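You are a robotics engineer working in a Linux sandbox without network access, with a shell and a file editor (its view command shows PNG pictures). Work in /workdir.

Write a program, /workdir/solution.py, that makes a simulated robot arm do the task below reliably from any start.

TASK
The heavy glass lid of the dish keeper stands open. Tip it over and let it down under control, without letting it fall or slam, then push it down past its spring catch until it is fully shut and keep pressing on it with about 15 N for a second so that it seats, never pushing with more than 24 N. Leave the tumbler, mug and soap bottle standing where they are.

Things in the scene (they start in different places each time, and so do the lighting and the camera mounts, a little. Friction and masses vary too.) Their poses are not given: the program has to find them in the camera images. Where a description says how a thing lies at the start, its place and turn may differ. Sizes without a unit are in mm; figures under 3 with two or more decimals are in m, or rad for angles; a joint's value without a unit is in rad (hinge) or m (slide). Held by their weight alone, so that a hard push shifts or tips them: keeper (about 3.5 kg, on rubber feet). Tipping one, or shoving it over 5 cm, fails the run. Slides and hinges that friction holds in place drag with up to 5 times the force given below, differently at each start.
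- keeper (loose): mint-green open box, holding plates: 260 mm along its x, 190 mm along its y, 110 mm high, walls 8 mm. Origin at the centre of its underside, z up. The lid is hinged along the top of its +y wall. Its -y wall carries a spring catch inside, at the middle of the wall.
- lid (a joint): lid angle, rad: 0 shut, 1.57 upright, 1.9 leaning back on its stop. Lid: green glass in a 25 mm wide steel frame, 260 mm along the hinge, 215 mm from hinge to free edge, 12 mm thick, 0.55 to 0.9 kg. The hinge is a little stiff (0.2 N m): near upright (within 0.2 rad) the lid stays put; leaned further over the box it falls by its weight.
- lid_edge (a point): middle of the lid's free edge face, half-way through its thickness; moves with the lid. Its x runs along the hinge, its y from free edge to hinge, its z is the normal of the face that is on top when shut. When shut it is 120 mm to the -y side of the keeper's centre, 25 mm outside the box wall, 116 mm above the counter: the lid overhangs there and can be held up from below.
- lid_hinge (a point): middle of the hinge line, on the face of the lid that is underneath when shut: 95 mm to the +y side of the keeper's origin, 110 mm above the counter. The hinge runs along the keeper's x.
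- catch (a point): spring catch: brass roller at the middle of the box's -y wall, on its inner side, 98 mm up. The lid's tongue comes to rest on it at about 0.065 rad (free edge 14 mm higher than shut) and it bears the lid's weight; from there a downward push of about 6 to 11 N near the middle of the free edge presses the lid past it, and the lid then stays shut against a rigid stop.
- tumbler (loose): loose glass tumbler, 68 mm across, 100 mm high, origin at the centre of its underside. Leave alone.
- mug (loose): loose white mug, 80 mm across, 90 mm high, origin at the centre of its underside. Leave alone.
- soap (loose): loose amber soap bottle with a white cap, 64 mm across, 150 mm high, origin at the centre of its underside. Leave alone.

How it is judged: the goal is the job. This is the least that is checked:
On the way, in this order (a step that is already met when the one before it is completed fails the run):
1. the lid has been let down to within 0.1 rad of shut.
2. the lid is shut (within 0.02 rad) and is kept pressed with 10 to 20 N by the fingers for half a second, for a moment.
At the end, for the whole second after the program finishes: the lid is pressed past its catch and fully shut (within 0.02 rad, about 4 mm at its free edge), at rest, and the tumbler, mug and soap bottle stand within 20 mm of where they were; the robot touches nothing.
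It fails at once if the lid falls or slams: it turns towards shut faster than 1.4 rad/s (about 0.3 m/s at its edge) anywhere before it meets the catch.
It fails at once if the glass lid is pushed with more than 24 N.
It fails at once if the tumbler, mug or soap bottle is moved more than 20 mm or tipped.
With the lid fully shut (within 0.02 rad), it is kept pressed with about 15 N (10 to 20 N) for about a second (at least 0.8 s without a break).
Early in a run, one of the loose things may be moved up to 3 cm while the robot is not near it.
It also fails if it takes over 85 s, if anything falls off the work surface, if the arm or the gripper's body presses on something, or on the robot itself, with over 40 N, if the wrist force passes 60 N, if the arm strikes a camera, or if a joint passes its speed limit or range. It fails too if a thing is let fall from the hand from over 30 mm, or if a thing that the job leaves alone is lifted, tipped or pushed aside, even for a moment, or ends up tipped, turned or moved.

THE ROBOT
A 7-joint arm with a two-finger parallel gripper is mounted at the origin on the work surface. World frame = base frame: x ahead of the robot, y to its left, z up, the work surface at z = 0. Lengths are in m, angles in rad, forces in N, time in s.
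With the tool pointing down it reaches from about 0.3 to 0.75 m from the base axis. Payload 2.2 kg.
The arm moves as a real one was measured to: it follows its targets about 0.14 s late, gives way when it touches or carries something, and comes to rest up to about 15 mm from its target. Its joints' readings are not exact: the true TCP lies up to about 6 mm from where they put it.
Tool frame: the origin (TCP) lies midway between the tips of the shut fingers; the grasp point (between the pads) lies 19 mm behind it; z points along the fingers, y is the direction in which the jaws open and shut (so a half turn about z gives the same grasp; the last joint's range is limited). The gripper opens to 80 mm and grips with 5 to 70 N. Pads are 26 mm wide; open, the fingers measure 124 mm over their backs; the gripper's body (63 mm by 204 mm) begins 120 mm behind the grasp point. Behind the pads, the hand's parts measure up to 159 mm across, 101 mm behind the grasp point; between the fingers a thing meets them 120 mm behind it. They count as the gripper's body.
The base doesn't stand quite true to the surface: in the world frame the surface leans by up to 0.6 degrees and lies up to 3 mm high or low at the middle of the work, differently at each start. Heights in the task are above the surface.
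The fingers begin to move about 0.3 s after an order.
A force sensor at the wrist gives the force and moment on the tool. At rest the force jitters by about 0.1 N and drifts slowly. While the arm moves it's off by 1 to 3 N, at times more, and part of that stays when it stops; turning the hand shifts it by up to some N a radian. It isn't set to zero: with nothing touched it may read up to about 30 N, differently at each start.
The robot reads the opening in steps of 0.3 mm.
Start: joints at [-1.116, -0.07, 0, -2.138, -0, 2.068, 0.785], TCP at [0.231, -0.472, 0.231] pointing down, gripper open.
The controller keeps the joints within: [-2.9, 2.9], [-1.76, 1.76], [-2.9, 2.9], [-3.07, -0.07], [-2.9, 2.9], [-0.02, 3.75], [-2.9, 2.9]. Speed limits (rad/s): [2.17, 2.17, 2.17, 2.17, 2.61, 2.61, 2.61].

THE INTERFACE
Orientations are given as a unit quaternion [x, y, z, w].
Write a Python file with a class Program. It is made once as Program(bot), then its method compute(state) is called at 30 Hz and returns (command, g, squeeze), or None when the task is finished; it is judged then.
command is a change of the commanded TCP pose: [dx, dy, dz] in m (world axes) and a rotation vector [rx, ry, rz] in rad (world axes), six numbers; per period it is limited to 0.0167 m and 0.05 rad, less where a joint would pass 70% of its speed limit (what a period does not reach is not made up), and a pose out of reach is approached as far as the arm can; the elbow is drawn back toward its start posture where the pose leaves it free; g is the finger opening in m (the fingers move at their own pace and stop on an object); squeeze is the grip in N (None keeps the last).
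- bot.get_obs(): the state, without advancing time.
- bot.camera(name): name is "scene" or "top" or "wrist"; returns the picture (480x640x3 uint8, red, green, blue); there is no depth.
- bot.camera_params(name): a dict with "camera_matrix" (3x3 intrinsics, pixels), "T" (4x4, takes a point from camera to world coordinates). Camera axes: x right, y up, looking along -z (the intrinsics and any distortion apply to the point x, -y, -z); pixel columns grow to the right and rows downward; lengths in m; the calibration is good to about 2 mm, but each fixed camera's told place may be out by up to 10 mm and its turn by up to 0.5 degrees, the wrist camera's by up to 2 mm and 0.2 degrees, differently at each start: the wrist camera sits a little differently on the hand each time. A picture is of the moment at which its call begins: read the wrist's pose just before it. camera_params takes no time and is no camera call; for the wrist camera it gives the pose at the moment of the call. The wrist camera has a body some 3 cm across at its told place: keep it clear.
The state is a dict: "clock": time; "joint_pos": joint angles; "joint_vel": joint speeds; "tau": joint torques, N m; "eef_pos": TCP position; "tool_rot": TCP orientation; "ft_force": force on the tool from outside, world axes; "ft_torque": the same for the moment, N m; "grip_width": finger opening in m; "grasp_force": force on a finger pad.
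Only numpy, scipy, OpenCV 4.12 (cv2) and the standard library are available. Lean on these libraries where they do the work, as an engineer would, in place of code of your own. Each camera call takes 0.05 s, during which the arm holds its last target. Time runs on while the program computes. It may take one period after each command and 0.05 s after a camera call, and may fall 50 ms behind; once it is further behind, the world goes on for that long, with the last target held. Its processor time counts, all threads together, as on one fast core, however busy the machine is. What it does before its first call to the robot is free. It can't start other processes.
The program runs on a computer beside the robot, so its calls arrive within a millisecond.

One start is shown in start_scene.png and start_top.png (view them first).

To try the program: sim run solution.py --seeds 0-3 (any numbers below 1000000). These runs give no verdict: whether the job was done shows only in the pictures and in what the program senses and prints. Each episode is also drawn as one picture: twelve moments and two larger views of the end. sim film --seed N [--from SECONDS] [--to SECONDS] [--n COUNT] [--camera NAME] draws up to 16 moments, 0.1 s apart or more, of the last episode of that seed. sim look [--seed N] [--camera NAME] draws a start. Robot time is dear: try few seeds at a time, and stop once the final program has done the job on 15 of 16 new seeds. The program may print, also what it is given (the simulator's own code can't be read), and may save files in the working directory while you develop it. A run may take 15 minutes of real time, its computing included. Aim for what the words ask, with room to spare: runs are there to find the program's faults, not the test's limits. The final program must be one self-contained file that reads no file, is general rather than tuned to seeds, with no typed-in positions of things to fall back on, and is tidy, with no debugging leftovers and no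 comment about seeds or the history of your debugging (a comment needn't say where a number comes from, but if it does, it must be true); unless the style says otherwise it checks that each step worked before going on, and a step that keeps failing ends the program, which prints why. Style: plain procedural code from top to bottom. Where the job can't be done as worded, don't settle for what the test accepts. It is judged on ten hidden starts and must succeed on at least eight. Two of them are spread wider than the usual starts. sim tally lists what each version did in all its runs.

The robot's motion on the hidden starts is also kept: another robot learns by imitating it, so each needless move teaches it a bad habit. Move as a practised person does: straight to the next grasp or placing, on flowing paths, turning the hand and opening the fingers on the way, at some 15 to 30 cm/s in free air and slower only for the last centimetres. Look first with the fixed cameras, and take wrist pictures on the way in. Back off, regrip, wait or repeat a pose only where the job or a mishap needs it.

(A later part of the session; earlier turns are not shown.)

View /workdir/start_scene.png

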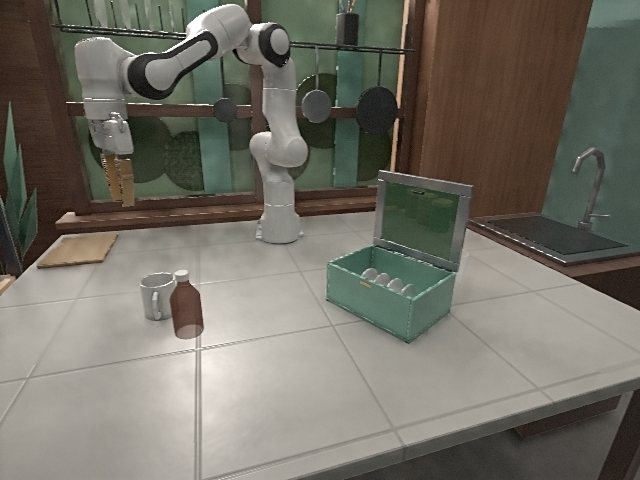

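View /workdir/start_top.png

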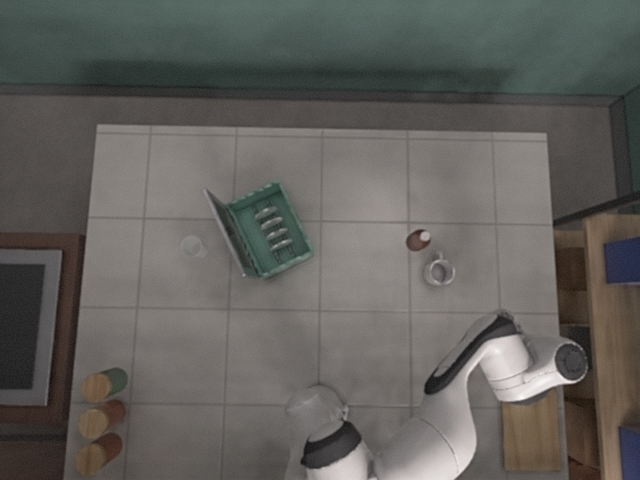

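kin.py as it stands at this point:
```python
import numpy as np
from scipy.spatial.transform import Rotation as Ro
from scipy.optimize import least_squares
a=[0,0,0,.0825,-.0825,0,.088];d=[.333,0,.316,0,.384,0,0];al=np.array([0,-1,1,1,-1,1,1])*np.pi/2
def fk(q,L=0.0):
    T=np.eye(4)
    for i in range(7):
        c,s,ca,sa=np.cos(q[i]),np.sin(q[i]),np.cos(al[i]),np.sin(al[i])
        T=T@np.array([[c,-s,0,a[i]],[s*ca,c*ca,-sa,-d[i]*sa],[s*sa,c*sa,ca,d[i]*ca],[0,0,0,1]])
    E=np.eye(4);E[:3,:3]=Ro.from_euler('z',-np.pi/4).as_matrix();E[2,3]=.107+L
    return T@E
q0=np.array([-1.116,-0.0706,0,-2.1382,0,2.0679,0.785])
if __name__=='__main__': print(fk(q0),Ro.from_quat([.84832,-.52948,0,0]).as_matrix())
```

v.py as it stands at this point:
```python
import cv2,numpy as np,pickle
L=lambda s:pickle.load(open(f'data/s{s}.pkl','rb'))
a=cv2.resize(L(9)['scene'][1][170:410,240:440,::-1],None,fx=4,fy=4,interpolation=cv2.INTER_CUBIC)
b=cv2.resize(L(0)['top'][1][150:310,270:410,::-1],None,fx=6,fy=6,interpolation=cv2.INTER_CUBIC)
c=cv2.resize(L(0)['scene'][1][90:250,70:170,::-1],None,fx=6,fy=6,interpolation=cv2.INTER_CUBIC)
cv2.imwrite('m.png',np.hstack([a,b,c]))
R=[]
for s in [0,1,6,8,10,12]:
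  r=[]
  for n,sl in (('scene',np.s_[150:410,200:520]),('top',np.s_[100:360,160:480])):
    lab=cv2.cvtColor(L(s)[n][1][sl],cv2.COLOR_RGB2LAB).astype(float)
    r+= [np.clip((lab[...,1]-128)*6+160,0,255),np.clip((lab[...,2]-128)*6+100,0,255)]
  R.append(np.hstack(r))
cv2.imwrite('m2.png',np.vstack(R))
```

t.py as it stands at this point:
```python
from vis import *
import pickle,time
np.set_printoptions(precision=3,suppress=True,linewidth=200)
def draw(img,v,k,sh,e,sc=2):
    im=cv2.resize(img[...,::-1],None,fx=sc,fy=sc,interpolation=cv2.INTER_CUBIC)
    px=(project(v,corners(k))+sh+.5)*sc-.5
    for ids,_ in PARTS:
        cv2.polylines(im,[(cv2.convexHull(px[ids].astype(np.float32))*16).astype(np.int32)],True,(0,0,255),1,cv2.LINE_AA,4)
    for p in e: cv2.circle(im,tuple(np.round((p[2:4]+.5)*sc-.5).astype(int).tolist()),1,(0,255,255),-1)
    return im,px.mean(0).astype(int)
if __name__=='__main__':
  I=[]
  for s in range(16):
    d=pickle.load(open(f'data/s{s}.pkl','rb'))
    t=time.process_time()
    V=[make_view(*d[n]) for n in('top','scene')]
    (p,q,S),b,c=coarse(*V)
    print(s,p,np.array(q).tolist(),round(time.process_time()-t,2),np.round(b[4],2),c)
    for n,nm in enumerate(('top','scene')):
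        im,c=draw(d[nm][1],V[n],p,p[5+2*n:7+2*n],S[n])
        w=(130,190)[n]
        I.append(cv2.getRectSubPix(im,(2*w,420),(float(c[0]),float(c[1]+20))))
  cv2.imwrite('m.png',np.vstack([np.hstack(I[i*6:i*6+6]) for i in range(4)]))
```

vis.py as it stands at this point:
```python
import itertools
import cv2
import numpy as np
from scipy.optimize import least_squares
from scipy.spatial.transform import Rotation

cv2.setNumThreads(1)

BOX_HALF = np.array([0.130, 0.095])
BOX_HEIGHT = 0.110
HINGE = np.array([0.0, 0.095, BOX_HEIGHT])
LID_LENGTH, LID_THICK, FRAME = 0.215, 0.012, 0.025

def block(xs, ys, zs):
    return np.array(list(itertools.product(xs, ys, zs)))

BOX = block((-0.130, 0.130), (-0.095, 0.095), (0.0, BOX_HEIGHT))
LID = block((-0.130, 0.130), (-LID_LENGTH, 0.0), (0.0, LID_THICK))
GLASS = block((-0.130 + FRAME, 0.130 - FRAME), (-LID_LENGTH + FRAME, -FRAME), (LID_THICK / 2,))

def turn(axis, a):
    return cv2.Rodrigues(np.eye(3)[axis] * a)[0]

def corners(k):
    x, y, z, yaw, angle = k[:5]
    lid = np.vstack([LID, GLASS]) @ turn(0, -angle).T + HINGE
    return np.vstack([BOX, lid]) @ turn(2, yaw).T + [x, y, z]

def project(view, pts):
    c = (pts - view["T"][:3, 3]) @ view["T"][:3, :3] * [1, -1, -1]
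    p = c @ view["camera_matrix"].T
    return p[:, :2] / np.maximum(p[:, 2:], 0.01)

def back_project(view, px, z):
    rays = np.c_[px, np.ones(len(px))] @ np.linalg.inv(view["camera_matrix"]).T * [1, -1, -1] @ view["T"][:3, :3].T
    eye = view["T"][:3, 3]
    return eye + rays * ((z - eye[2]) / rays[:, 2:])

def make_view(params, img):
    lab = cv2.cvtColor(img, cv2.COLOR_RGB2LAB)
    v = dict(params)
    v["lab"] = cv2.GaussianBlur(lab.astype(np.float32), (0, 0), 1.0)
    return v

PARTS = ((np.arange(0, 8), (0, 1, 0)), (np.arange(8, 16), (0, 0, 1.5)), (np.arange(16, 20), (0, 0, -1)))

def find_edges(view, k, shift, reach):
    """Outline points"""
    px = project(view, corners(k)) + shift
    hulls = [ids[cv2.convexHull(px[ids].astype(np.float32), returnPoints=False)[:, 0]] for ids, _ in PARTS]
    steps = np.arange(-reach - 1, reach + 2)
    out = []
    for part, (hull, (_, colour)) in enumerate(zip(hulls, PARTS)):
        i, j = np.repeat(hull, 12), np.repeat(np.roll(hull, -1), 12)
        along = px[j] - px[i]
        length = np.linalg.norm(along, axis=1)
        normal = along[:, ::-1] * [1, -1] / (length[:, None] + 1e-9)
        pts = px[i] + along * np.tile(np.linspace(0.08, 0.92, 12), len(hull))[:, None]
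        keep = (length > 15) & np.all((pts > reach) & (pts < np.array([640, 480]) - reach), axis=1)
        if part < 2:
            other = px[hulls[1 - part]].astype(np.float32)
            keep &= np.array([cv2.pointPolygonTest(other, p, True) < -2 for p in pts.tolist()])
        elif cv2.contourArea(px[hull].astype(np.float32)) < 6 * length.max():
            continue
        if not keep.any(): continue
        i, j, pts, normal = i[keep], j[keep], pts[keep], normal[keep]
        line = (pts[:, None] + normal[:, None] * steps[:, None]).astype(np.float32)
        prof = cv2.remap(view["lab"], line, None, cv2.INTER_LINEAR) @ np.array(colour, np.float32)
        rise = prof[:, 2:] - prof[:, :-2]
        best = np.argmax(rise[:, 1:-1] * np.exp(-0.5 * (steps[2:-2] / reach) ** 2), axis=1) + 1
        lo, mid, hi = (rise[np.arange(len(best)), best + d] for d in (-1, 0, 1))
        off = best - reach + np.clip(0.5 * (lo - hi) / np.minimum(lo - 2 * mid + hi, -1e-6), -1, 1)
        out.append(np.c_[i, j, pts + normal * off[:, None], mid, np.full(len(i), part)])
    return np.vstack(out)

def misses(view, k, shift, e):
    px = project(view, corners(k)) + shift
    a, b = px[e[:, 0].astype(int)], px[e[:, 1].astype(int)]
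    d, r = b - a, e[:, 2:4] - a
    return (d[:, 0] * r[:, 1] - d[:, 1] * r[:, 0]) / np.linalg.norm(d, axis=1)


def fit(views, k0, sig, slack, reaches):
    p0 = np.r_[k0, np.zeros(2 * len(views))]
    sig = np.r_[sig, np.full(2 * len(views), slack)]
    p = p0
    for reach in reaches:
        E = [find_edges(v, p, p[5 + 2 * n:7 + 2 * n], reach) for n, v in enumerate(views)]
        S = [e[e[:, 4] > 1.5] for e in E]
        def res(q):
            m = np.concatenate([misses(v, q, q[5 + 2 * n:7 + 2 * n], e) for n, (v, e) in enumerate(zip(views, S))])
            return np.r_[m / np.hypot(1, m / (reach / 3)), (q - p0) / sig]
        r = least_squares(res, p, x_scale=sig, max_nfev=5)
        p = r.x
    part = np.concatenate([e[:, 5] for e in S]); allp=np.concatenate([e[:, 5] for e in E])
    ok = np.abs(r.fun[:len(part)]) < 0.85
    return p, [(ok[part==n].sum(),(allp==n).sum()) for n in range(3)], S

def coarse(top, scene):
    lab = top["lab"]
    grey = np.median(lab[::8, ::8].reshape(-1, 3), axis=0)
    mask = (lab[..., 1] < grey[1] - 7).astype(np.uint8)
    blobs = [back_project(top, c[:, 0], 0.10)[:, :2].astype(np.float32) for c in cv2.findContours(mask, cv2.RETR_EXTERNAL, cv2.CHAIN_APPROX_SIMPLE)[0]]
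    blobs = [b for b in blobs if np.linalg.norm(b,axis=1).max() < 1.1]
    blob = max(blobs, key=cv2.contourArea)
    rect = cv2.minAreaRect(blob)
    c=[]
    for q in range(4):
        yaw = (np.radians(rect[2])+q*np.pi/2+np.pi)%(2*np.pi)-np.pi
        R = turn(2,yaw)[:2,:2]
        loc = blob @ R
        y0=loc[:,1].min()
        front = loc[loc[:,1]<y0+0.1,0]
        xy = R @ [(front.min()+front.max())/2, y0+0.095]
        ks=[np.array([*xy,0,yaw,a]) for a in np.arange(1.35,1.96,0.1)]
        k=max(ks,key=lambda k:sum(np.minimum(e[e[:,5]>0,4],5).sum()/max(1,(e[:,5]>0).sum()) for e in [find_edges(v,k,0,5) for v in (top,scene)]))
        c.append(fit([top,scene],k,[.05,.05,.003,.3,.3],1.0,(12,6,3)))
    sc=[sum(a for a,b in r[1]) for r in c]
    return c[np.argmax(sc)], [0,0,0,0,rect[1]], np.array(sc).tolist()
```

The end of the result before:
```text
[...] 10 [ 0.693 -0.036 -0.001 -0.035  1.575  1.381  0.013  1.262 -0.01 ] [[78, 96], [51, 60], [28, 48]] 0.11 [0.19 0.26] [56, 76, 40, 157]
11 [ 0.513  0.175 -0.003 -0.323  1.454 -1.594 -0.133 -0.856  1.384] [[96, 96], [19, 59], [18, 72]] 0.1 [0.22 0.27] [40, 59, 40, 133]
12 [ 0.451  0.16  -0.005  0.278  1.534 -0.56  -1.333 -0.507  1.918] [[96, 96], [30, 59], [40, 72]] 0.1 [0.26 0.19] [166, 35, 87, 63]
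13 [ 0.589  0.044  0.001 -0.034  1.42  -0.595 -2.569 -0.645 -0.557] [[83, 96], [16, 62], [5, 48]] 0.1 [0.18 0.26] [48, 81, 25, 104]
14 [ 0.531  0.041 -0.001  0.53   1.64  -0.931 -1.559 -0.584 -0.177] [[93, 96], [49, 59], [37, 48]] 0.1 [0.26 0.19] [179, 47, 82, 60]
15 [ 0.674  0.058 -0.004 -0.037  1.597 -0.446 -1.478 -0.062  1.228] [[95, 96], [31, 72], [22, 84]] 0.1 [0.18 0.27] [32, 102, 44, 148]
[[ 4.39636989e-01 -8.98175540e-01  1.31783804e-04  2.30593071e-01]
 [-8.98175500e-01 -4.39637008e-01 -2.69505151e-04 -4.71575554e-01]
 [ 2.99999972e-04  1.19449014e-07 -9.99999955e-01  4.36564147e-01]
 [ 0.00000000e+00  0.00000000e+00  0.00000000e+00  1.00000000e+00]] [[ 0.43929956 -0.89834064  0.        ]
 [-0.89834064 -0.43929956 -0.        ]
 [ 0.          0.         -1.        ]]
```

```bash
cd /workdir; cat > reach.py <<'E'
from kin import *
np.set_printoptions(precision=2,suppress=True,linewidth=200)
L=.2053
def pose(k,th,e,beta,along=0):
    Rz=Ro.from_euler('z',k[2]).as_matrix()
    p=np.array([k[0],k[1],0])+Rz@(np.array([along,.095,.11])+.195*np.array([0,-np.cos(th),np.sin(th)]))
    return p,Rz@Ro.from_euler('x',-e-np.pi/2).as_matrix()@Ro.from_euler('y',beta).as_matrix()
def err(q,p,R):
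    T=fk(q,L);return np.r_[p-T[:3,3],Ro.from_matrix(R@T[:3,:3].T).as_rotvec()]
def ik(q,p,R):
    r=least_squares(lambda x:np.r_[err(x,p,R)*[1,1,1,.3,.3,.3],.003*(x-q0)],q,bounds=([-2.9,-1.76,-2.9,-3.07,-2.9,-.02,-2.9],[2.9,1.76,2.9,-.07,2.9,3.75,2.9]))
    return r.x,np.linalg.norm(r.fun[:6])
for k in [(.55,.05,0),(.7,-.04,0),(.76,-.05,-.5),(.76,.1,.5),(.68,.2,-.8),(.42,-.1,.8),(.40,.0,-.9),(.42,.25,.6)]:
  for beta in (0,.3,.5):
    q=q0.copy();q[0]=0;o=[]
    for th,e in[(1.75,1.75),(1.3,1.3),(.7,1.0),(0,.9)]:
        p,R=pose(k,th,e,beta)
        if th==1.75:p=p-R[:,2]*.06
        q,er=ik(q,p,R);o.append('%.0f q4=%.2f q5=%.2f q6=%.2f q7=%.2f'%(er*1e3,q[3],q[4],q[5],q[6]))
    print(k,beta,' | '.join(o))
E
python3 reach.py
```

```text
(0.55, 0.05, 0) 0 0 q4=-1.54 q5=-0.26 q6=1.59 q7=1.28 | 0 q4=-1.94 q5=0.31 q6=1.90 q7=0.71 | 0 q4=-1.98 q5=0.52 q6=1.88 q7=0.31 | 0 q4=-1.99 q5=0.47 q6=2.05 q7=0.15
(0.55, 0.05, 0) 0.3 0 q4=-2.03 q5=-0.05 q6=2.05 q7=1.15 | 0 q4=-2.29 q5=0.51 q6=2.28 q7=0.58 | 0 q4=-2.30 q5=0.83 q6=2.17 q7=0.10 | 0 q4=-2.28 q5=0.90 q6=2.31 q7=-0.17
(0.55, 0.05, 0) 0.5 0 q4=-2.29 q5=0.06 q6=2.33 q7=1.11 | 0 q4=-2.49 q5=0.65 q6=2.56 q7=0.50 | 0 q4=-2.48 q5=1.10 q6=2.36 q7=-0.09 | 0 q4=-2.43 q5=1.27 q6=2.40 q7=-0.46
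(0.7, -0.04, 0) 0 1 q4=-0.72 q5=-0.29 q6=1.36 q7=1.01 | 0 q4=-1.20 q5=0.06 q6=1.69 q7=0.75 | 0 q4=-1.09 q5=0.25 q6=1.63 q7=0.49 | 0 q4=-1.02 q5=0.25 q6=1.69 q7=0.34
(0.7, -0.04, 0) 0.3 0 q4=-1.62 q5=-0.38 q6=2.00 q7=1.15 | 0 q4=-1.76 q5=0.22 q6=2.22 q7=0.64 | 0 q4=-1.67 q5=0.48 q6=2.13 q7=0.31 | 0 q4=-1.62 q5=0.44 q6=2.21 q7=0.16
(0.7, -0.04, 0) 0.5 0 q4=-1.96 q5=-0.35 q6=2.37 q7=1.17 | 0 q4=-2.02 q5=0.42 q6=2.53 q7=0.50 | 0 q4=-1.92 q5=0.76 q6=2.38 q7=0.10 | 0 q4=-1.86 q5=0.63 q6=2.50 q7=-0.02
(0.76, -0.05, -0.5) 0 88 q4=-0.47 q5=-0.03 q6=1.47 q7=1.37 | 0 q4=-0.86 q5=0.05 q6=1.70 q7=1.23 | 0 q4=-1.47 q5=0.37 q6=2.06 q7=0.83 | 0 q4=-1.60 q5=0.46 q6=2.24 q7=0.58
(0.76, -0.05, -0.5) 0.3 23 q4=-0.47 q5=-0.11 q6=1.55 q7=1.39 | 0 q4=-1.53 q5=-0.06 q6=2.29 q7=1.32 | 0 q4=-1.89 q5=0.54 q6=2.55 q7=0.72 | 0 q4=-1.97 q5=0.65 q6=2.76 q7=0.40
(0.76, -0.05, -0.5) 0.5 0 q4=-1.02 q5=-0.56 q6=1.84 q7=1.62 | 0 q4=-1.78 q5=-0.21 q6=2.60 q7=1.48 | 0 q4=-2.07 q5=0.70 q6=2.89 q7=0.60 | 0 q4=-2.19 q5=0.04 q6=3.20 q7=0.83
(0.76, 0.1, 0.5) 0 1 q4=-0.73 q5=-0.34 q6=1.42 q7=0.70 | 19 q4=-0.48 q5=0.00 q6=1.36 q7=0.47 | 63 q4=-0.47 q5=0.03 q6=1.40 q7=0.35 | 79 q4=-0.47 q5=0.02 q6=1.51 q7=0.24
(0.76, 0.1, 0.5) 0.3 0 q4=-1.62 q5=-0.30 q6=2.10 q7=0.76 | 0 q4=-1.32 q5=0.09 q6=1.97 q7=0.41 | 3 q4=-0.53 q5=0.19 q6=1.54 q7=0.31 | 23 q4=-0.48 q5=0.09 q6=1.63 q7=0.21
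(0.76, 0.1, 0.5) 0.5 0 q4=-1.97 q5=-0.11 q6=2.48 q7=0.63 | 0 q4=-1.66 q5=0.26 q6=2.31 q7=0.28 | 0 q4=-1.25 q5=0.34 q6=2.03 q7=0.17 | 0 q4=-0.95 q5=0.31 q6=1.95 q7=0.09
(0.68, 0.2, -0.8) 0 106 q4=-0.47 q5=-0.02 q6=1.45 q7=1.94 | 0 q4=-1.44 q5=-0.05 q6=2.06 q7=1.90 | 0 q4=-2.20 q5=0.61 q6=2.63 q7=1.28 | 0 q4=-2.34 q5=1.26 q6=2.90 q7=0.53
(0.68, 0.2, -0.8) 0.3 74 q4=-0.47 q5=-0.04 q6=1.49 q7=1.93 | 0 q4=-1.65 q5=-0.39 q6=2.25 q7=2.20 | 0 q4=-2.38 q5=0.08 q6=3.00 q7=1.86 | 0 q4=-2.59 q5=0.27 q6=3.54 q7=1.54
(0.68, 0.2, -0.8) 0.5 53 q4=-0.47 q5=-0.07 q6=1.51 q7=1.95 | 0 q4=-1.72 q5=-0.68 q6=2.28 q7=2.47 | 1 q4=-2.34 q5=-1.02 q6=2.98 q7=2.90 | 0 q4=-2.57 q5=0.58 q6=3.75 q7=1.49
(0.42, -0.1, 0.8) 0 0 q4=-2.51 q5=0.06 q6=1.74 q7=-0.09 | 0 q4=-2.16 q5=0.19 q6=1.63 q7=-0.38 | 0 q4=-1.66 q5=0.08 q6=1.43 q7=-0.36 | 0 q4=-1.46 q5=-0.03 q6=1.48 q7=-0.35
(0.42, -0.1, 0.8) 0.3 0 q4=-2.71 q5=0.16 q6=1.86 q7=-0.26 | 0 q4=-2.32 q5=0.40 q6=1.74 q7=-0.55 | 0 q4=-1.84 q5=0.35 q6=1.56 q7=-0.52 | 0 q4=-1.66 q5=0.17 q6=1.66 q7=-0.46
(0.42, -0.1, 0.8) 0.5 0 q4=-2.83 q5=0.22 q6=1.91 q7=-0.39 | 0 q4=-2.42 q5=0.54 q6=1.78 q7=-0.67 | 0 q4=-1.96 q5=0.52 q6=1.62 q7=-0.64 | 0 q4=-1.78 q5=0.32 q6=1.75 q7=-0.56
(0.4, 0.0, -0.9) 0 0 q4=-1.67 q5=-0.09 q6=1.53 q7=1.92 | 0 q4=-2.50 q5=0.52 q6=2.03 q7=1.30 | 0 q4=-2.94 q5=0.74 q6=2.15 q7=0.83 | 2 q4=-3.07 q5=1.33 q6=2.05 q7=0.10
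(0.4, 0.0, -0.9) 0.3 0 q4=-1.90 q5=0.04 q6=1.73 q7=1.81 | 0 q4=-2.68 q5=0.46 q6=2.27 q7=1.47 | 5 q4=-3.07 q5=1.43 q6=1.52 q7=0.70 | 1 q4=-3.07 q5=2.26 q6=3.30 q7=-0.87
(0.4, 0.0, -0.9) 0.5 0 q4=-2.04 q5=0.09 q6=1.86 q7=1.78 | 0 q4=-2.78 q5=0.40 q6=2.41 q7=1.62 | 35 q4=-3.07 q5=1.39 q6=1.81 q7=0.92 | 17 q4=-3.07 q5=2.90 q6=3.13 q7=-1.51
(0.42, 0.25, 0.6) 0 0 q4=-1.89 q5=0.10 q6=1.69 q7=0.91 | 0 q4=-2.12 q5=0.44 q6=1.82 q7=0.44 | 0 q4=-2.06 q5=0.50 q6=1.79 q7=0.15 | 0 q4=-2.05 q5=0.33 q6=1.99 q7=0.08
(0.42, 0.25, 0.6) 0.3 0 q4=-2.29 q5=0.28 q6=2.03 q7=0.78 | 0 q4=-2.43 q5=0.67 q6=2.12 q7=0.29 | 0 q4=-2.36 q5=0.82 q6=2.00 q7=-0.08 | 0 q4=-2.32 q5=0.76 q6=2.21 q7=-0.25
(0.42, 0.25, 0.6) 0.5 0 q4=-2.54 q5=0.34 q6=2.27 q7=0.77 | 0 q4=-2.63 q5=0.83 q6=2.34 q7=0.20 | 0 q4=-2.54 q5=1.06 q6=2.13 q7=-0.24 | 0 q4=-2.47 q5=1.10 q6=2.27 q7=-0.52
```

```bash
cd /workdir; python3 - <<'E'
s=open('vis.py').read()
s+='''
import pickle,time
DT=1/30
def pose(k, angle, elev, inset, lean=0.0, along=0.0, lift=LID_THICK/2):
    Rz = turn(2, k[3])
    p = k[:3] + Rz @ (HINGE + turn(0, -angle) @ [along, inset - LID_LENGTH, lift])
    return p, Rz @ turn(0, -elev - np.pi / 2) @ turn(1, lean)
def rv(R): return Rotation.from_matrix(R).as_rotvec()
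def rm(v): return cv2.Rodrigues(np.asarray(v,float))[0]
def ease(s):
    s=np.clip(s,0,1); return s*s*(3-2*s)
class Program:
    def __init__(s, bot):
        s.bot=bot; s.gen=None; s.log=[]; s.pics=[]; s.ph=0;s.x=0
    def compute(s, st):
        s.st=st
        if s.gen is None: s.gen=s.run()
        r=next(s.gen,None)
        if r is None:
            fn='data/r_%d.pkl'%time.time_ns(); pickle.dump((s.log,s.pics),open(fn,'wb')); print(fn)
        return r
    def go(s,p,R,g,sq,ki=2.0):
        st=s.st; t=st['clock']
        s.hist.append(np.r_[t,p,rv(R@s.R0.T)]); H=np.array(s.hist[-12:])
        old=np.array([np.interp(t-0.14,H[:,0],H[:,i]) for i in range(1,7)])
        Rm=Rotation.from_quat(st['tool_rot']).as_matrix()
        e=np.r_[old[:3]-st['eef_pos'], rv(rm(old[3:])@s.R0@Rm.T)]
        s.bias=np.clip(s.bias+ki*DT*e,[-.03]*3+[-.1]*3,[.03]*3+[.1]*3)
        d=np.r_[p+s.bias[:3]-s.p, rv(rm(s.bias[3:])@R@s.R.T)]
        d/=max(1,np.linalg.norm(d[:3])/.016,np.linalg.norm(d[3:])/.048)
        s.p=s.p+d[:3]; s.R=rm(d[3:])@s.R
        s.log.append(dict(st,ph=s.ph,ref=p.copy(),Rref=R,e=e,bias=s.bias.copy(),g=g,x=s.x,k=s.k.copy()))
        return d,g,sq
    def pic(s,n):
        c=s.bot.camera_params(n); im=s.bot.camera(n); s.pics.append((n,c,im,s.st['clock'],getattr(s,'k',None))); return make_view(c,im)
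    def run(s):
        V=[s.pic('top'),s.pic('scene')]
        k=coarse(*V)[0][0][:5]; s.k=k; print(k)
        s.st=s.bot.get_obs()
        s.p=p0=s.st['eef_pos'].copy(); s.R=s.R0=Rotation.from_quat(s.st['tool_rot']).as_matrix(); s.hist=[]; s.bias=np.zeros(6)
        lean=0.2
        shots=[.55,.7,.8,.9,.97]
        N=120
        for i in range(1,N+16):
            u=ease(i/N)
            G,RG=pose(k,k[4],k[4],-0.015,lean)
            up=pose(k,k[4],k[4],-0.16,lean)[0]
            P=[p0,p0+(up-p0)*[.5,.3,.6],up,G]
            p=(1-u)**3*P[0]+3*(1-u)**2*u*P[1]+3*(1-u)*u*u*P[2]+u**3*P[3]
            R=rm(rv(RG@s.R0.T)*ease(u/.9))@s.R0
            yield s.go(p,R,.08,10)
            if shots and u>shots[0]:
                shots.pop(0); s.pic('wrist')
        s.pic('wrist')
'''
open('e1.py','w').write(s)
E
cat > r.sh <<'E'
sim run $1 --seeds $2 > o.txt; awk '/^seed/{s=$2; sub(":","",s)} /data\/r_/{print "mv "$1" data/run"s".pkl"}' o.txt | sh; grep -v data/r_ o.txt
E
sh r.sh e1.py 3-6
cat > v.py <<'E'
import pickle,cv2,numpy as np
R=[]
for s in range(3,7):
    log,pics=pickle.load(open(f'data/run{s}.pkl','rb'))
    pickle.dump((log,pics),open(f'data/app{s}.pkl','wb'))
    R.append(np.hstack([p[2][...,::-1] for p in pics[2:]]))
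cv2.imwrite('m.png',cv2.resize(np.vstack(R),None,fx=.55,fy=.55,interpolation=cv2.INTER_AREA))
np.set_printoptions(precision=1,suppress=True,linewidth=200)
for l in log[::5]: print('%.2f'%l['clock'],l['e']*1e3,l['bias']*1e3,l['ft_force'])
E
python3 v.py; python3 -c "import matplotlib"
```

View /workdir/m.png

```text
seed 3: ran (6.34 s, 0.14 s of it while the program computed)
  peaks (forces smoothed over 0.04 s; joint_speed as a share of its limit): {'wrist_N': 1.01, 'joint_speed': 0.19}
  printed:
    [ 0.45693441 -0.09238461 -0.0032879   0.1668337   1.4495342 ]
seed 4: ran (6.34 s, 0.14 s of it while the program computed)
  peaks (forces smoothed over 0.04 s; joint_speed as a share of its limit): {'wrist_N': 1.76, 'joint_speed': 0.25}
  printed:
    [0.61693427 0.11015735 0.00489235 0.16941181 1.60933999]
seed 5: ran (6.34 s, 0.14 s of it while the program computed)
  peaks (forces smoothed over 0.04 s; joint_speed as a share of its limit): {'wrist_N': 1.38, 'joint_speed': 0.24}
  printed:
    [ 4.71450371e-01  1.08241057e-01  6.14577123e-04 -2.60570358e-01
      1.43115287e+00]
seed 6: ran (6.34 s, 0.14 s of it while the program computed)
  peaks (forces smoothed over 0.04 s; joint_speed as a share of its limit): {'wrist_N': 1.78, 'joint_speed': 0.3}
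  printed:
    [ 0.53200983  0.07176165  0.00214583 -0.311984    1.73137736]
seed 3 drawn, picture: /workdir/pics/film_20_3.png
seed 4 drawn, picture: /workdir/pics/film_20_4.png
seed 5 drawn, picture: /workdir/pics/film_20_5.png
seed 6 drawn, picture: /workdir/pics/film_20_6.png
4 run
0.24 [ 0.1  0.1  0.1 -0.  -0.   0. ] [ 0.  0.  0. -0. -0.  0.] [-2.1  5.7  0.7]
0.41 [ 0.3  0.4  0.3  0.  -0.  -0.1] [ 0.1  0.1  0.1  0.  -0.  -0. ] [-2.3  5.8  0.6]
0.57 [ 1.9  4.3  4.2 -0.1 -0.5 -6.2] [ 0.5  0.9  0.8  0.  -0.1 -1. ] [-2.3  5.4  0.7]
0.74 [  1.8   7.7   9.1  -4.3  -3.7 -10.8] [ 1.2  3.1  3.3 -0.8 -0.8 -4.2] [-3.   4.9  1.1]
0.91 [-0.2  9.   7.6 -5.7 -7.4 -9.6] [ 1.4  6.   6.2 -2.7 -2.8 -7.7] [-1.9  5.1 -0.2]
1.07 [-2.1  9.   1.9 -2.2 -9.1 -6.9] [  0.9   9.    7.6  -3.9  -5.7 -10.4] [-2.6  4.6  0.7]
1.24 [-3.1  6.8 -1.5 -1.  -6.3 -3.2] [ -0.   11.6   7.5  -4.4  -8.2 -11.9] [-1.  5.  1.]
1.41 [-2.9  4.  -2.3 -1.1 -3.9  0.3] [ -1.   13.3   6.8  -4.7  -9.8 -12.3] [-3.   5.3  0.3]
1.57 [-2.4  1.6 -2.  -0.7 -2.4  3.3] [ -1.9  14.2   6.1  -5.  -10.8 -11.6] [-2.1  4.7  1.9]
1.74 [-1.4 -0.2 -1.1  1.4 -0.5  5.5] [ -2.5  14.3   5.5  -4.9 -11.3 -10. ] [-2.5  5.4  0.8]
1.91 [ 1.7 -1.8  2.6  5.7  1.2  7.3] [ -2.4  13.9   5.9  -3.7 -11.   -7.8] [-3.   5.6  0.6]
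2.08 [ 4.3 -2.3  3.6  9.5  4.3  8.3] [ -1.3  13.2   7.   -0.8 -10.2  -5.2] [-3.   5.7  0.2]
2.24 [ 7.7 -3.8  0.2  8.  15.6  9.4] [ 0.7 12.2  7.7  2.2 -6.6 -2.2] [-2.7  5.3  0.4]
2.41 [10.7 -6.  -3.4  1.3 23.3  7.9] [ 4.  10.3  6.9  3.2  0.5  0.8] [-2.8  6.6  0.3]
2.62 [ 8.  -6.1 -3.7  2.5 17.  -0.2] [7.6 9.2 5.7 3.1 7.1 3.7] [-2.7  5.6  1.2]
2.79 [ 5.6  1.7 -2.3  3.2  8.7  0.7] [ 9.8  8.9  4.8  4.1 11.   3.8] [-2.3  5.1  1.1]
3.01 [ 2.5  1.8 -1.  -4.8 -0.9  1.1] [11.   9.5  4.3  3.9 12.1  4. ] [-3.   6.4  0.2]
3.17 [-1.9 -0.8 -1.1 -3.7 -3.8 -7.3] [10.6  8.9  4.1  2.8 11.1  1.6] [-2.1  6.3  1.3]
3.39 [-3.  -3.8 -0.9 -8.4 -8.2 -9. ] [ 9.9  8.4  3.6  0.4  8.9 -0.8] [-2.4  6.2  0.6]
3.56 [ -3.   -4.2  -0.6  -7.7 -11.7  -8.9] [ 8.7  6.8  3.5 -2.3  5.6 -4.1] [-2.5  5.3  0.4]
3.77 [ -0.5  -3.2  -1.3  -3.6 -20.1  -6.8] [ 8.2  5.6  3.1 -4.  -0.1 -6.5] [-2.9  5.6  0.5]
3.94 [ -2.9  -4.7  -2.4  -7.1 -17.   -4.9] [ 7.6  4.1  2.8 -5.7 -6.4 -8.5] [-2.5  6.3  0.2]
4.16 [ -5.7  -5.   -4.   -8.5 -12.1  -2.8] [  6.    2.5   1.6  -8.6 -11.   -9.7] [-2.6  5.7  0.6]
4.33 [ -6.8  -5.2  -0.3  -6.7 -10.5  -2.1] [  3.9   0.8   1.  -11.1 -14.7 -10.5] [-2.8  5.9  1. ]
4.49 [ -7.7  -4.9   3.4  -3.6 -10.2  -1.9] [  1.5  -0.9   1.6 -12.7 -18.1 -11.1] [-2.2  5.5 -0. ]
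4.66 [-7.4 -3.4  5.7  1.3 -8.  -1.3] [ -1.1  -2.3   3.3 -13.  -21.2 -11.7] [-2.8  5.6  0.4]
4.83 [-5.8 -1.1  3.2  7.3 -1.4  0.2] [ -3.3  -2.9   4.8 -11.4 -22.6 -11.8] [-2.5  6.2  0.4]
Traceback (most recent call last):
  File "<string>", line 1, in <module>
    import matplotlib
ModuleNotFoundError: No module named 'matplotlib'
```

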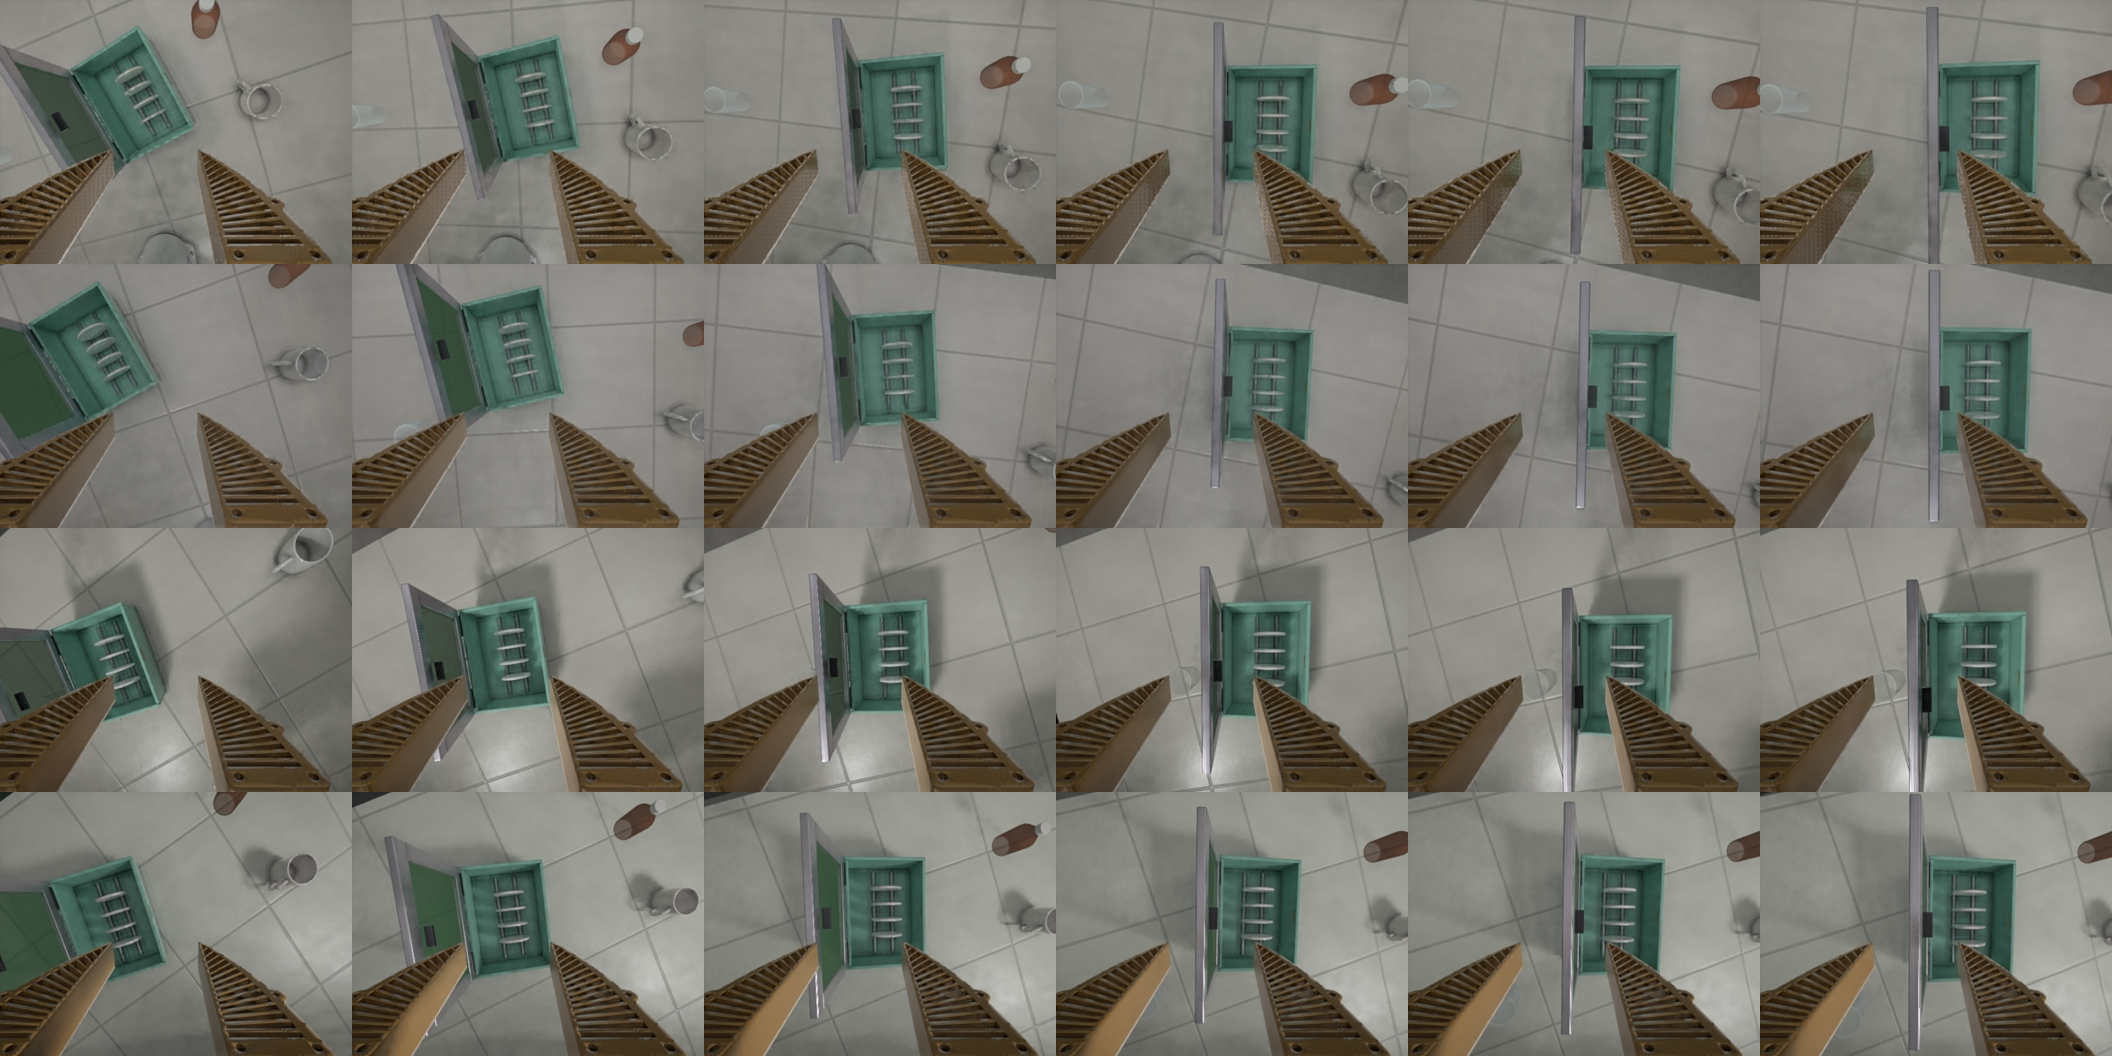

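```bash
cd /workdir; python3 - <<'E'
s=open('vis.py').read()
s=s.replace('''        out.append(np.c_[i, j, pts + normal * off[:, None], mid, np.full(len(i), part)])''','''        e=np.c_[i, j, pts + normal * off[:, None], mid, np.full(len(i), part)]
        if "hide" in view:
            q=np.clip(e[:,2:4],0,[639,479]).astype(int)
            e=e[view["hide"][q[:,1],q[:,0]]==0]
        out.append(e)''')
s=s.replace('''    return v
''','''    if wrist:
        g=np.median(lab[::16,::16].reshape(-1,3),axis=0)
        v["hide"]=cv2.dilate(cv2.inRange(v["lab"],(0,g[1]-1,g[2]+5),(255,255,255)),np.ones((13,13),np.uint8))
    return v
''').replace("def make_view(params, img):","def make_view(params, img, wrist=False):")
open('vis.py','w').write(s)
E
cat > t2.py <<'E'
from t import *
I=[]
for s in range(3,7):
    log,pics=pickle.load(open(f'data/app{s}.pkl','rb'))
    k=pics[2][4];print(s,k)
    for n,c,im,t,_ in pics[2:]:
        t0=time.process_time()
        v=make_view(c,im,True)
        p,q,S=fit([v],k,[.02,.02,.005,.1,.1],.3,(24,10,4))
        edge=corners(p)[[8,9,12,13]].mean(0)
        print('  ',p,edge,np.array(q).tolist(),round(time.process_time()-t0,3))
        k=p[:5]
        I.append(draw(im,v,p,p[5:7],S[0],1)[0])
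cv2.imwrite('m.png',np.vstack([np.hstack([I[i*6+j] for j in(1,3,5)]) for i in range(4)]))
E
python3 t2.py
```

View /workdir/m.png

```text
3 [ 0.457 -0.092 -0.003  0.167  1.45 ]
   [ 0.478 -0.092 -0.003  0.17   1.385 -0.034  0.019] [ 0.467 -0.032  0.32 ] [[37, 48], [0, 41], [21, 35]] 0.091
   [ 0.478 -0.101 -0.003  0.178  1.419 -0.05  -0.239] [ 0.466 -0.033  0.321] [[33, 33], [14, 59], [18, 48]] 0.015
   [ 0.477 -0.1   -0.003  0.178  1.442 -0.021 -0.227] [ 0.464 -0.028  0.321] [[24, 29], [33, 60], [0, 48]] 0.014
   [ 0.478 -0.1   -0.003  0.175  1.442 -0.004 -0.191] [ 0.465 -0.028  0.321] [[27, 27], [34, 60], [0, 48]] 0.013
   [ 0.478 -0.1   -0.003  0.177  1.441  0.002 -0.165] [ 0.465 -0.028  0.321] [[24, 27], [32, 41], [0, 0]] 0.013
   [ 0.479 -0.101 -0.005  0.173  1.447 -0.002 -0.054] [ 0.466 -0.028  0.319] [[26, 26], [25, 29], [0, 0]] 0.012
4 [0.617 0.11  0.005 0.169 1.609]
   [ 0.626  0.111 -0.001  0.167  1.497  0.004  0.025] [0.612 0.195 0.324] [[25, 44], [0, 6], [26, 32]] 0.015
   [ 0.644  0.098 -0.002  0.163  1.594  0.024  0.053] [0.627 0.203 0.323] [[35, 36], [0, 26], [41, 41]] 0.013
   [ 0.645  0.097 -0.004  0.167  1.595  0.004  0.067] [0.627 0.202 0.321] [[28, 31], [7, 48], [41, 48]] 0.013
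   [ 0.645  0.098 -0.001  0.159  1.612 -0.002  0.193] [0.627 0.207 0.324] [[27, 28], [35, 60], [0, 48]] 0.013
   [ 0.645  0.098 -0.001  0.163  1.613  0.007  0.251] [0.627 0.206 0.324] [[26, 27], [35, 41], [0, 0]] 0.013
   [ 0.645  0.098 -0.001  0.162  1.614  0.009  0.263] [0.628 0.207 0.324] [[25, 27], [33, 41], [0, 0]] 0.012
5 [ 0.471  0.108  0.001 -0.261  1.431]
   [ 0.477  0.11  -0.    -0.256  1.404  0.034  0.007] [0.494 0.173 0.323] [[57, 58], [5, 6], [7, 18]] 0.014
   [ 0.478  0.113  0.001 -0.259  1.405 -0.014  0.153] [0.495 0.176 0.324] [[38, 46], [31, 43], [6, 28]] 0.013
   [ 0.476  0.108  0.001 -0.259  1.424  0.008  0.037] [0.494 0.176 0.324] [[29, 29], [32, 57], [4, 48]] 0.013
   [ 0.477  0.108 -0.    -0.259  1.425  0.012  0.178] [0.495 0.175 0.323] [[27, 27], [35, 60], [0, 48]] 0.014
   [ 0.451  0.12   0.001 -0.259  1.422  0.003  0.137] [0.469 0.187 0.325] [[25, 25], [23, 44], [0, 48]] 0.012
   [ 0.451  0.12   0.001 -0.258  1.422  0.002  0.096] [0.469 0.187 0.324] [[26, 26], [23, 42], [0, 48]] 0.014
6 [ 0.532  0.072  0.002 -0.312  1.731]
   [ 0.533  0.073  0.003 -0.326  1.624 -0.067  0.009] [0.569 0.179 0.327] [[40, 57], [0, 5], [13, 17]] 0.014
   [ 0.533  0.07   0.004 -0.334  1.711  0.019  0.141] [0.576 0.194 0.326] [[33, 33], [11, 41], [20, 28]] 0.013
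   [ 0.555  0.064  0.001 -0.333  1.722 -0.014  0.154] [0.599 0.19  0.323] [[25, 31], [10, 57], [44, 45]] 0.014
   [ 0.555  0.063  0.002 -0.34   1.742 -0.012  0.2  ] [0.601 0.193 0.323] [[21, 30], [28, 60], [12, 48]] 0.014
   [ 0.555  0.064  0.002 -0.341  1.742 -0.018  0.117] [0.601 0.193 0.323] [[21, 29], [30, 60], [8, 48]] 0.013
   [ 0.556  0.063  0.003 -0.338  1.748 -0.017  0.139] [0.602 0.194 0.323] [[18, 29], [22, 53], [9, 48]] 0.013
```

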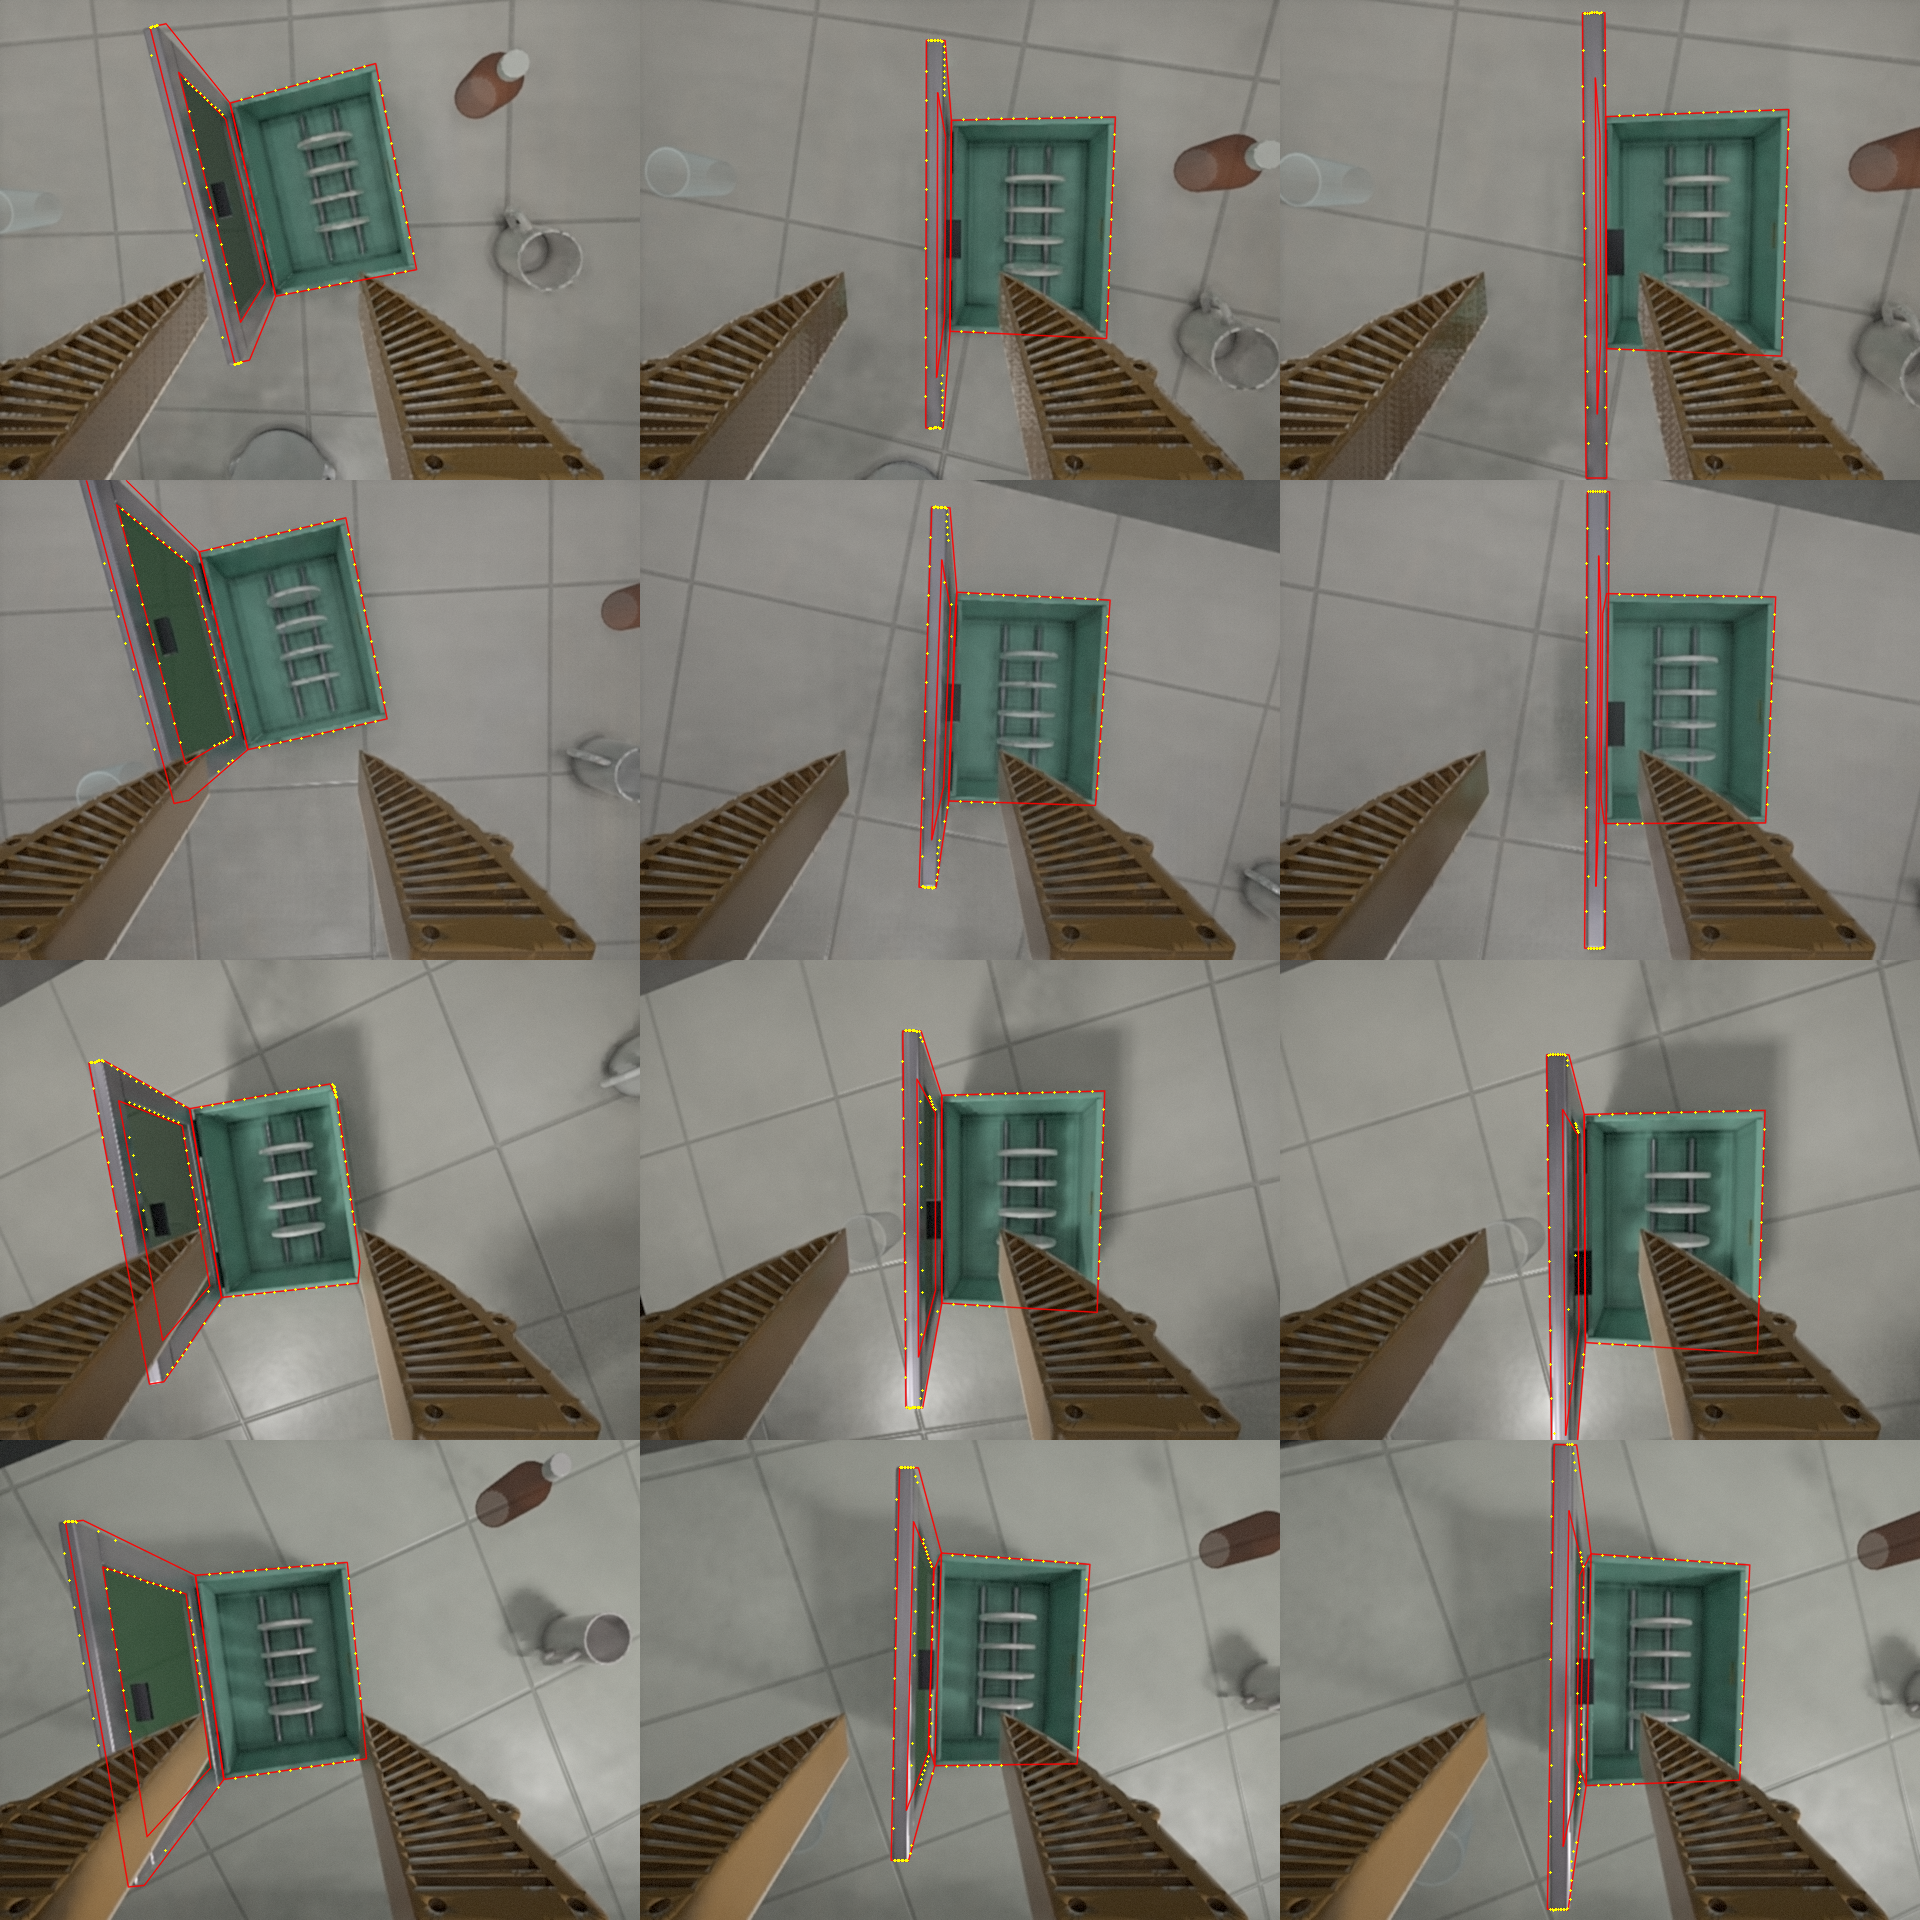

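```bash
cd /workdir; cat > w.py <<'E'
import numpy as np,cv2
class Program:
    def __init__(s,bot): s.bot=bot; s.c=None
    def compute(s,st):
        lab=cv2.cvtColor(cv2.blur(s.bot.camera('top'),(3,3))[135:340,130:500],cv2.COLOR_RGB2LAB)[...,1].astype(float)
        g=np.median(lab); c=np.r_[np.argwhere(lab<g-7).mean(0),np.argwhere(lab>g+7).mean(0)]
        if s.c is not None and np.abs(c-s.c).max()>1.2: print('%.2f'%st['clock'],np.round(c-s.c,1))
        s.c=c
        return None if st['clock']>7 else (np.zeros(6),.08,None)
E
sim run w.py --seeds 3-9 | grep -v -e peaks -e drawn
```

```text
seed 3: ran (8.43 s)
  printed:
    1.00 [-0.1  0.1  0.1 -1.9]
    1.08 [-0.   0.1 -0.1  1.6]
    1.42 [-0.1 -0.1  0.3 -1.2]
    2.75 [-0.2 -0.   0.1  1.6]
    4.08 [-0.1  0.1 -0.3  1.3]
    5.08 [ 0.2  0.2  0.1 -1.6]
seed 4: ran (8.43 s)
  printed:
    3.17 [-0.1  0.1  1.4  0.2]
    5.92 [-0.  -0.1 -1.3 -0.3]
seed 5: ran (8.43 s)
  printed:
    /workdir/w.py:6: RuntimeWarning: Mean of empty slice.
      g=np.median(lab); c=np.r_[np.argwhere(lab<g-7).mean(0),np.argwhere(lab>g+7).mean(0)]
    numpy/_core/_methods.py:136: RuntimeWarning: invalid value encountered in divide
      ret = um.true_divide(
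seed 6: ran (8.43 s)
  printed:
    /workdir/w.py:6: RuntimeWarning: Mean of empty slice.
      g=np.median(lab); c=np.r_[np.argwhere(lab<g-7).mean(0),np.argwhere(lab>g+7).mean(0)]
    numpy/_core/_methods.py:136: RuntimeWarning: invalid value encountered in divide
      ret = um.true_divide(
seed 7: ran (8.4 s, 0.05 s of it while the program computed)
seed 8: ran (8.43 s)
seed 9: ran (8.43 s)
  printed:
    0.33 [-0.  -0.1  2.4  1.9]
    0.42 [-0.  -0.  -1.5 -1.6]
    0.75 [0.1 0.  0.8 1.3]
    0.83 [ 0.   0.1 -1.2 -2.1]
    0.92 [-0.  -0.1  1.2  1.2]
    1.33 [0.  0.  2.  2.3]
    1.42 [-0.1 -0.1 -1.7 -2. ]
    1.67 [-0.2 -0.1 -1.8 -1.8]
    1.75 [0.1 0.2 2.4 2.8]
    1.92 [ 0.   0.1 -1.1 -1.5]
    2.25 [-0.1  0.   2.2  2.4]
    2.33 [ 0.   0.1 -2.8 -3.4]
    2.42 [-0.1 -0.1  1.1  1.4]
    2.50 [0.  0.  1.4 1.8]
    2.58 [ 0.1  0.1 -0.9 -1.4]
    3.08 [0.1 0.1 1.1 1.6]
    3.42 [ 0.2 -0.1 -0.7 -1.6]
    3.67 [0.1 0.  0.8 1.5]
    3.75 [-0.3 -0.2 -0.8 -1.3]
    4.00 [ 0.  -0.   1.6  2.4]
    4.08 [-0.   0.  -2.3 -3.2]
    4.17 [0.1 0.1 1.2 1.6]
    4.33 [-0.  -0.1  1.6  2.3]
    4.58 [-0.1 -0.  -2.1 -2.4]
    4.75 [-0.1 -0.   1.5  1.7]
    4.83 [ 0.  -0.  -1.4 -1.3]
    5.17 [-0.  -0.1 -1.4 -1.1]
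    5.67 [ 0.  -0.1  0.4  1.4]
    5.92 [ 0.   0.  -1.2 -2.5]
    6.00 [-0.1 -0.1  0.6  2. ]
    6.25 [ 0.   0.  -1.1 -1.8]
    6.50 [ 0.  -0.   1.2  1.5]
    6.83 [-0.1  0.1 -1.6 -2.4]
    6.92 [-0.1  0.   0.6  1.8]
    7.08 [ 0.  -0.   1.4  1.4]
7 run
```

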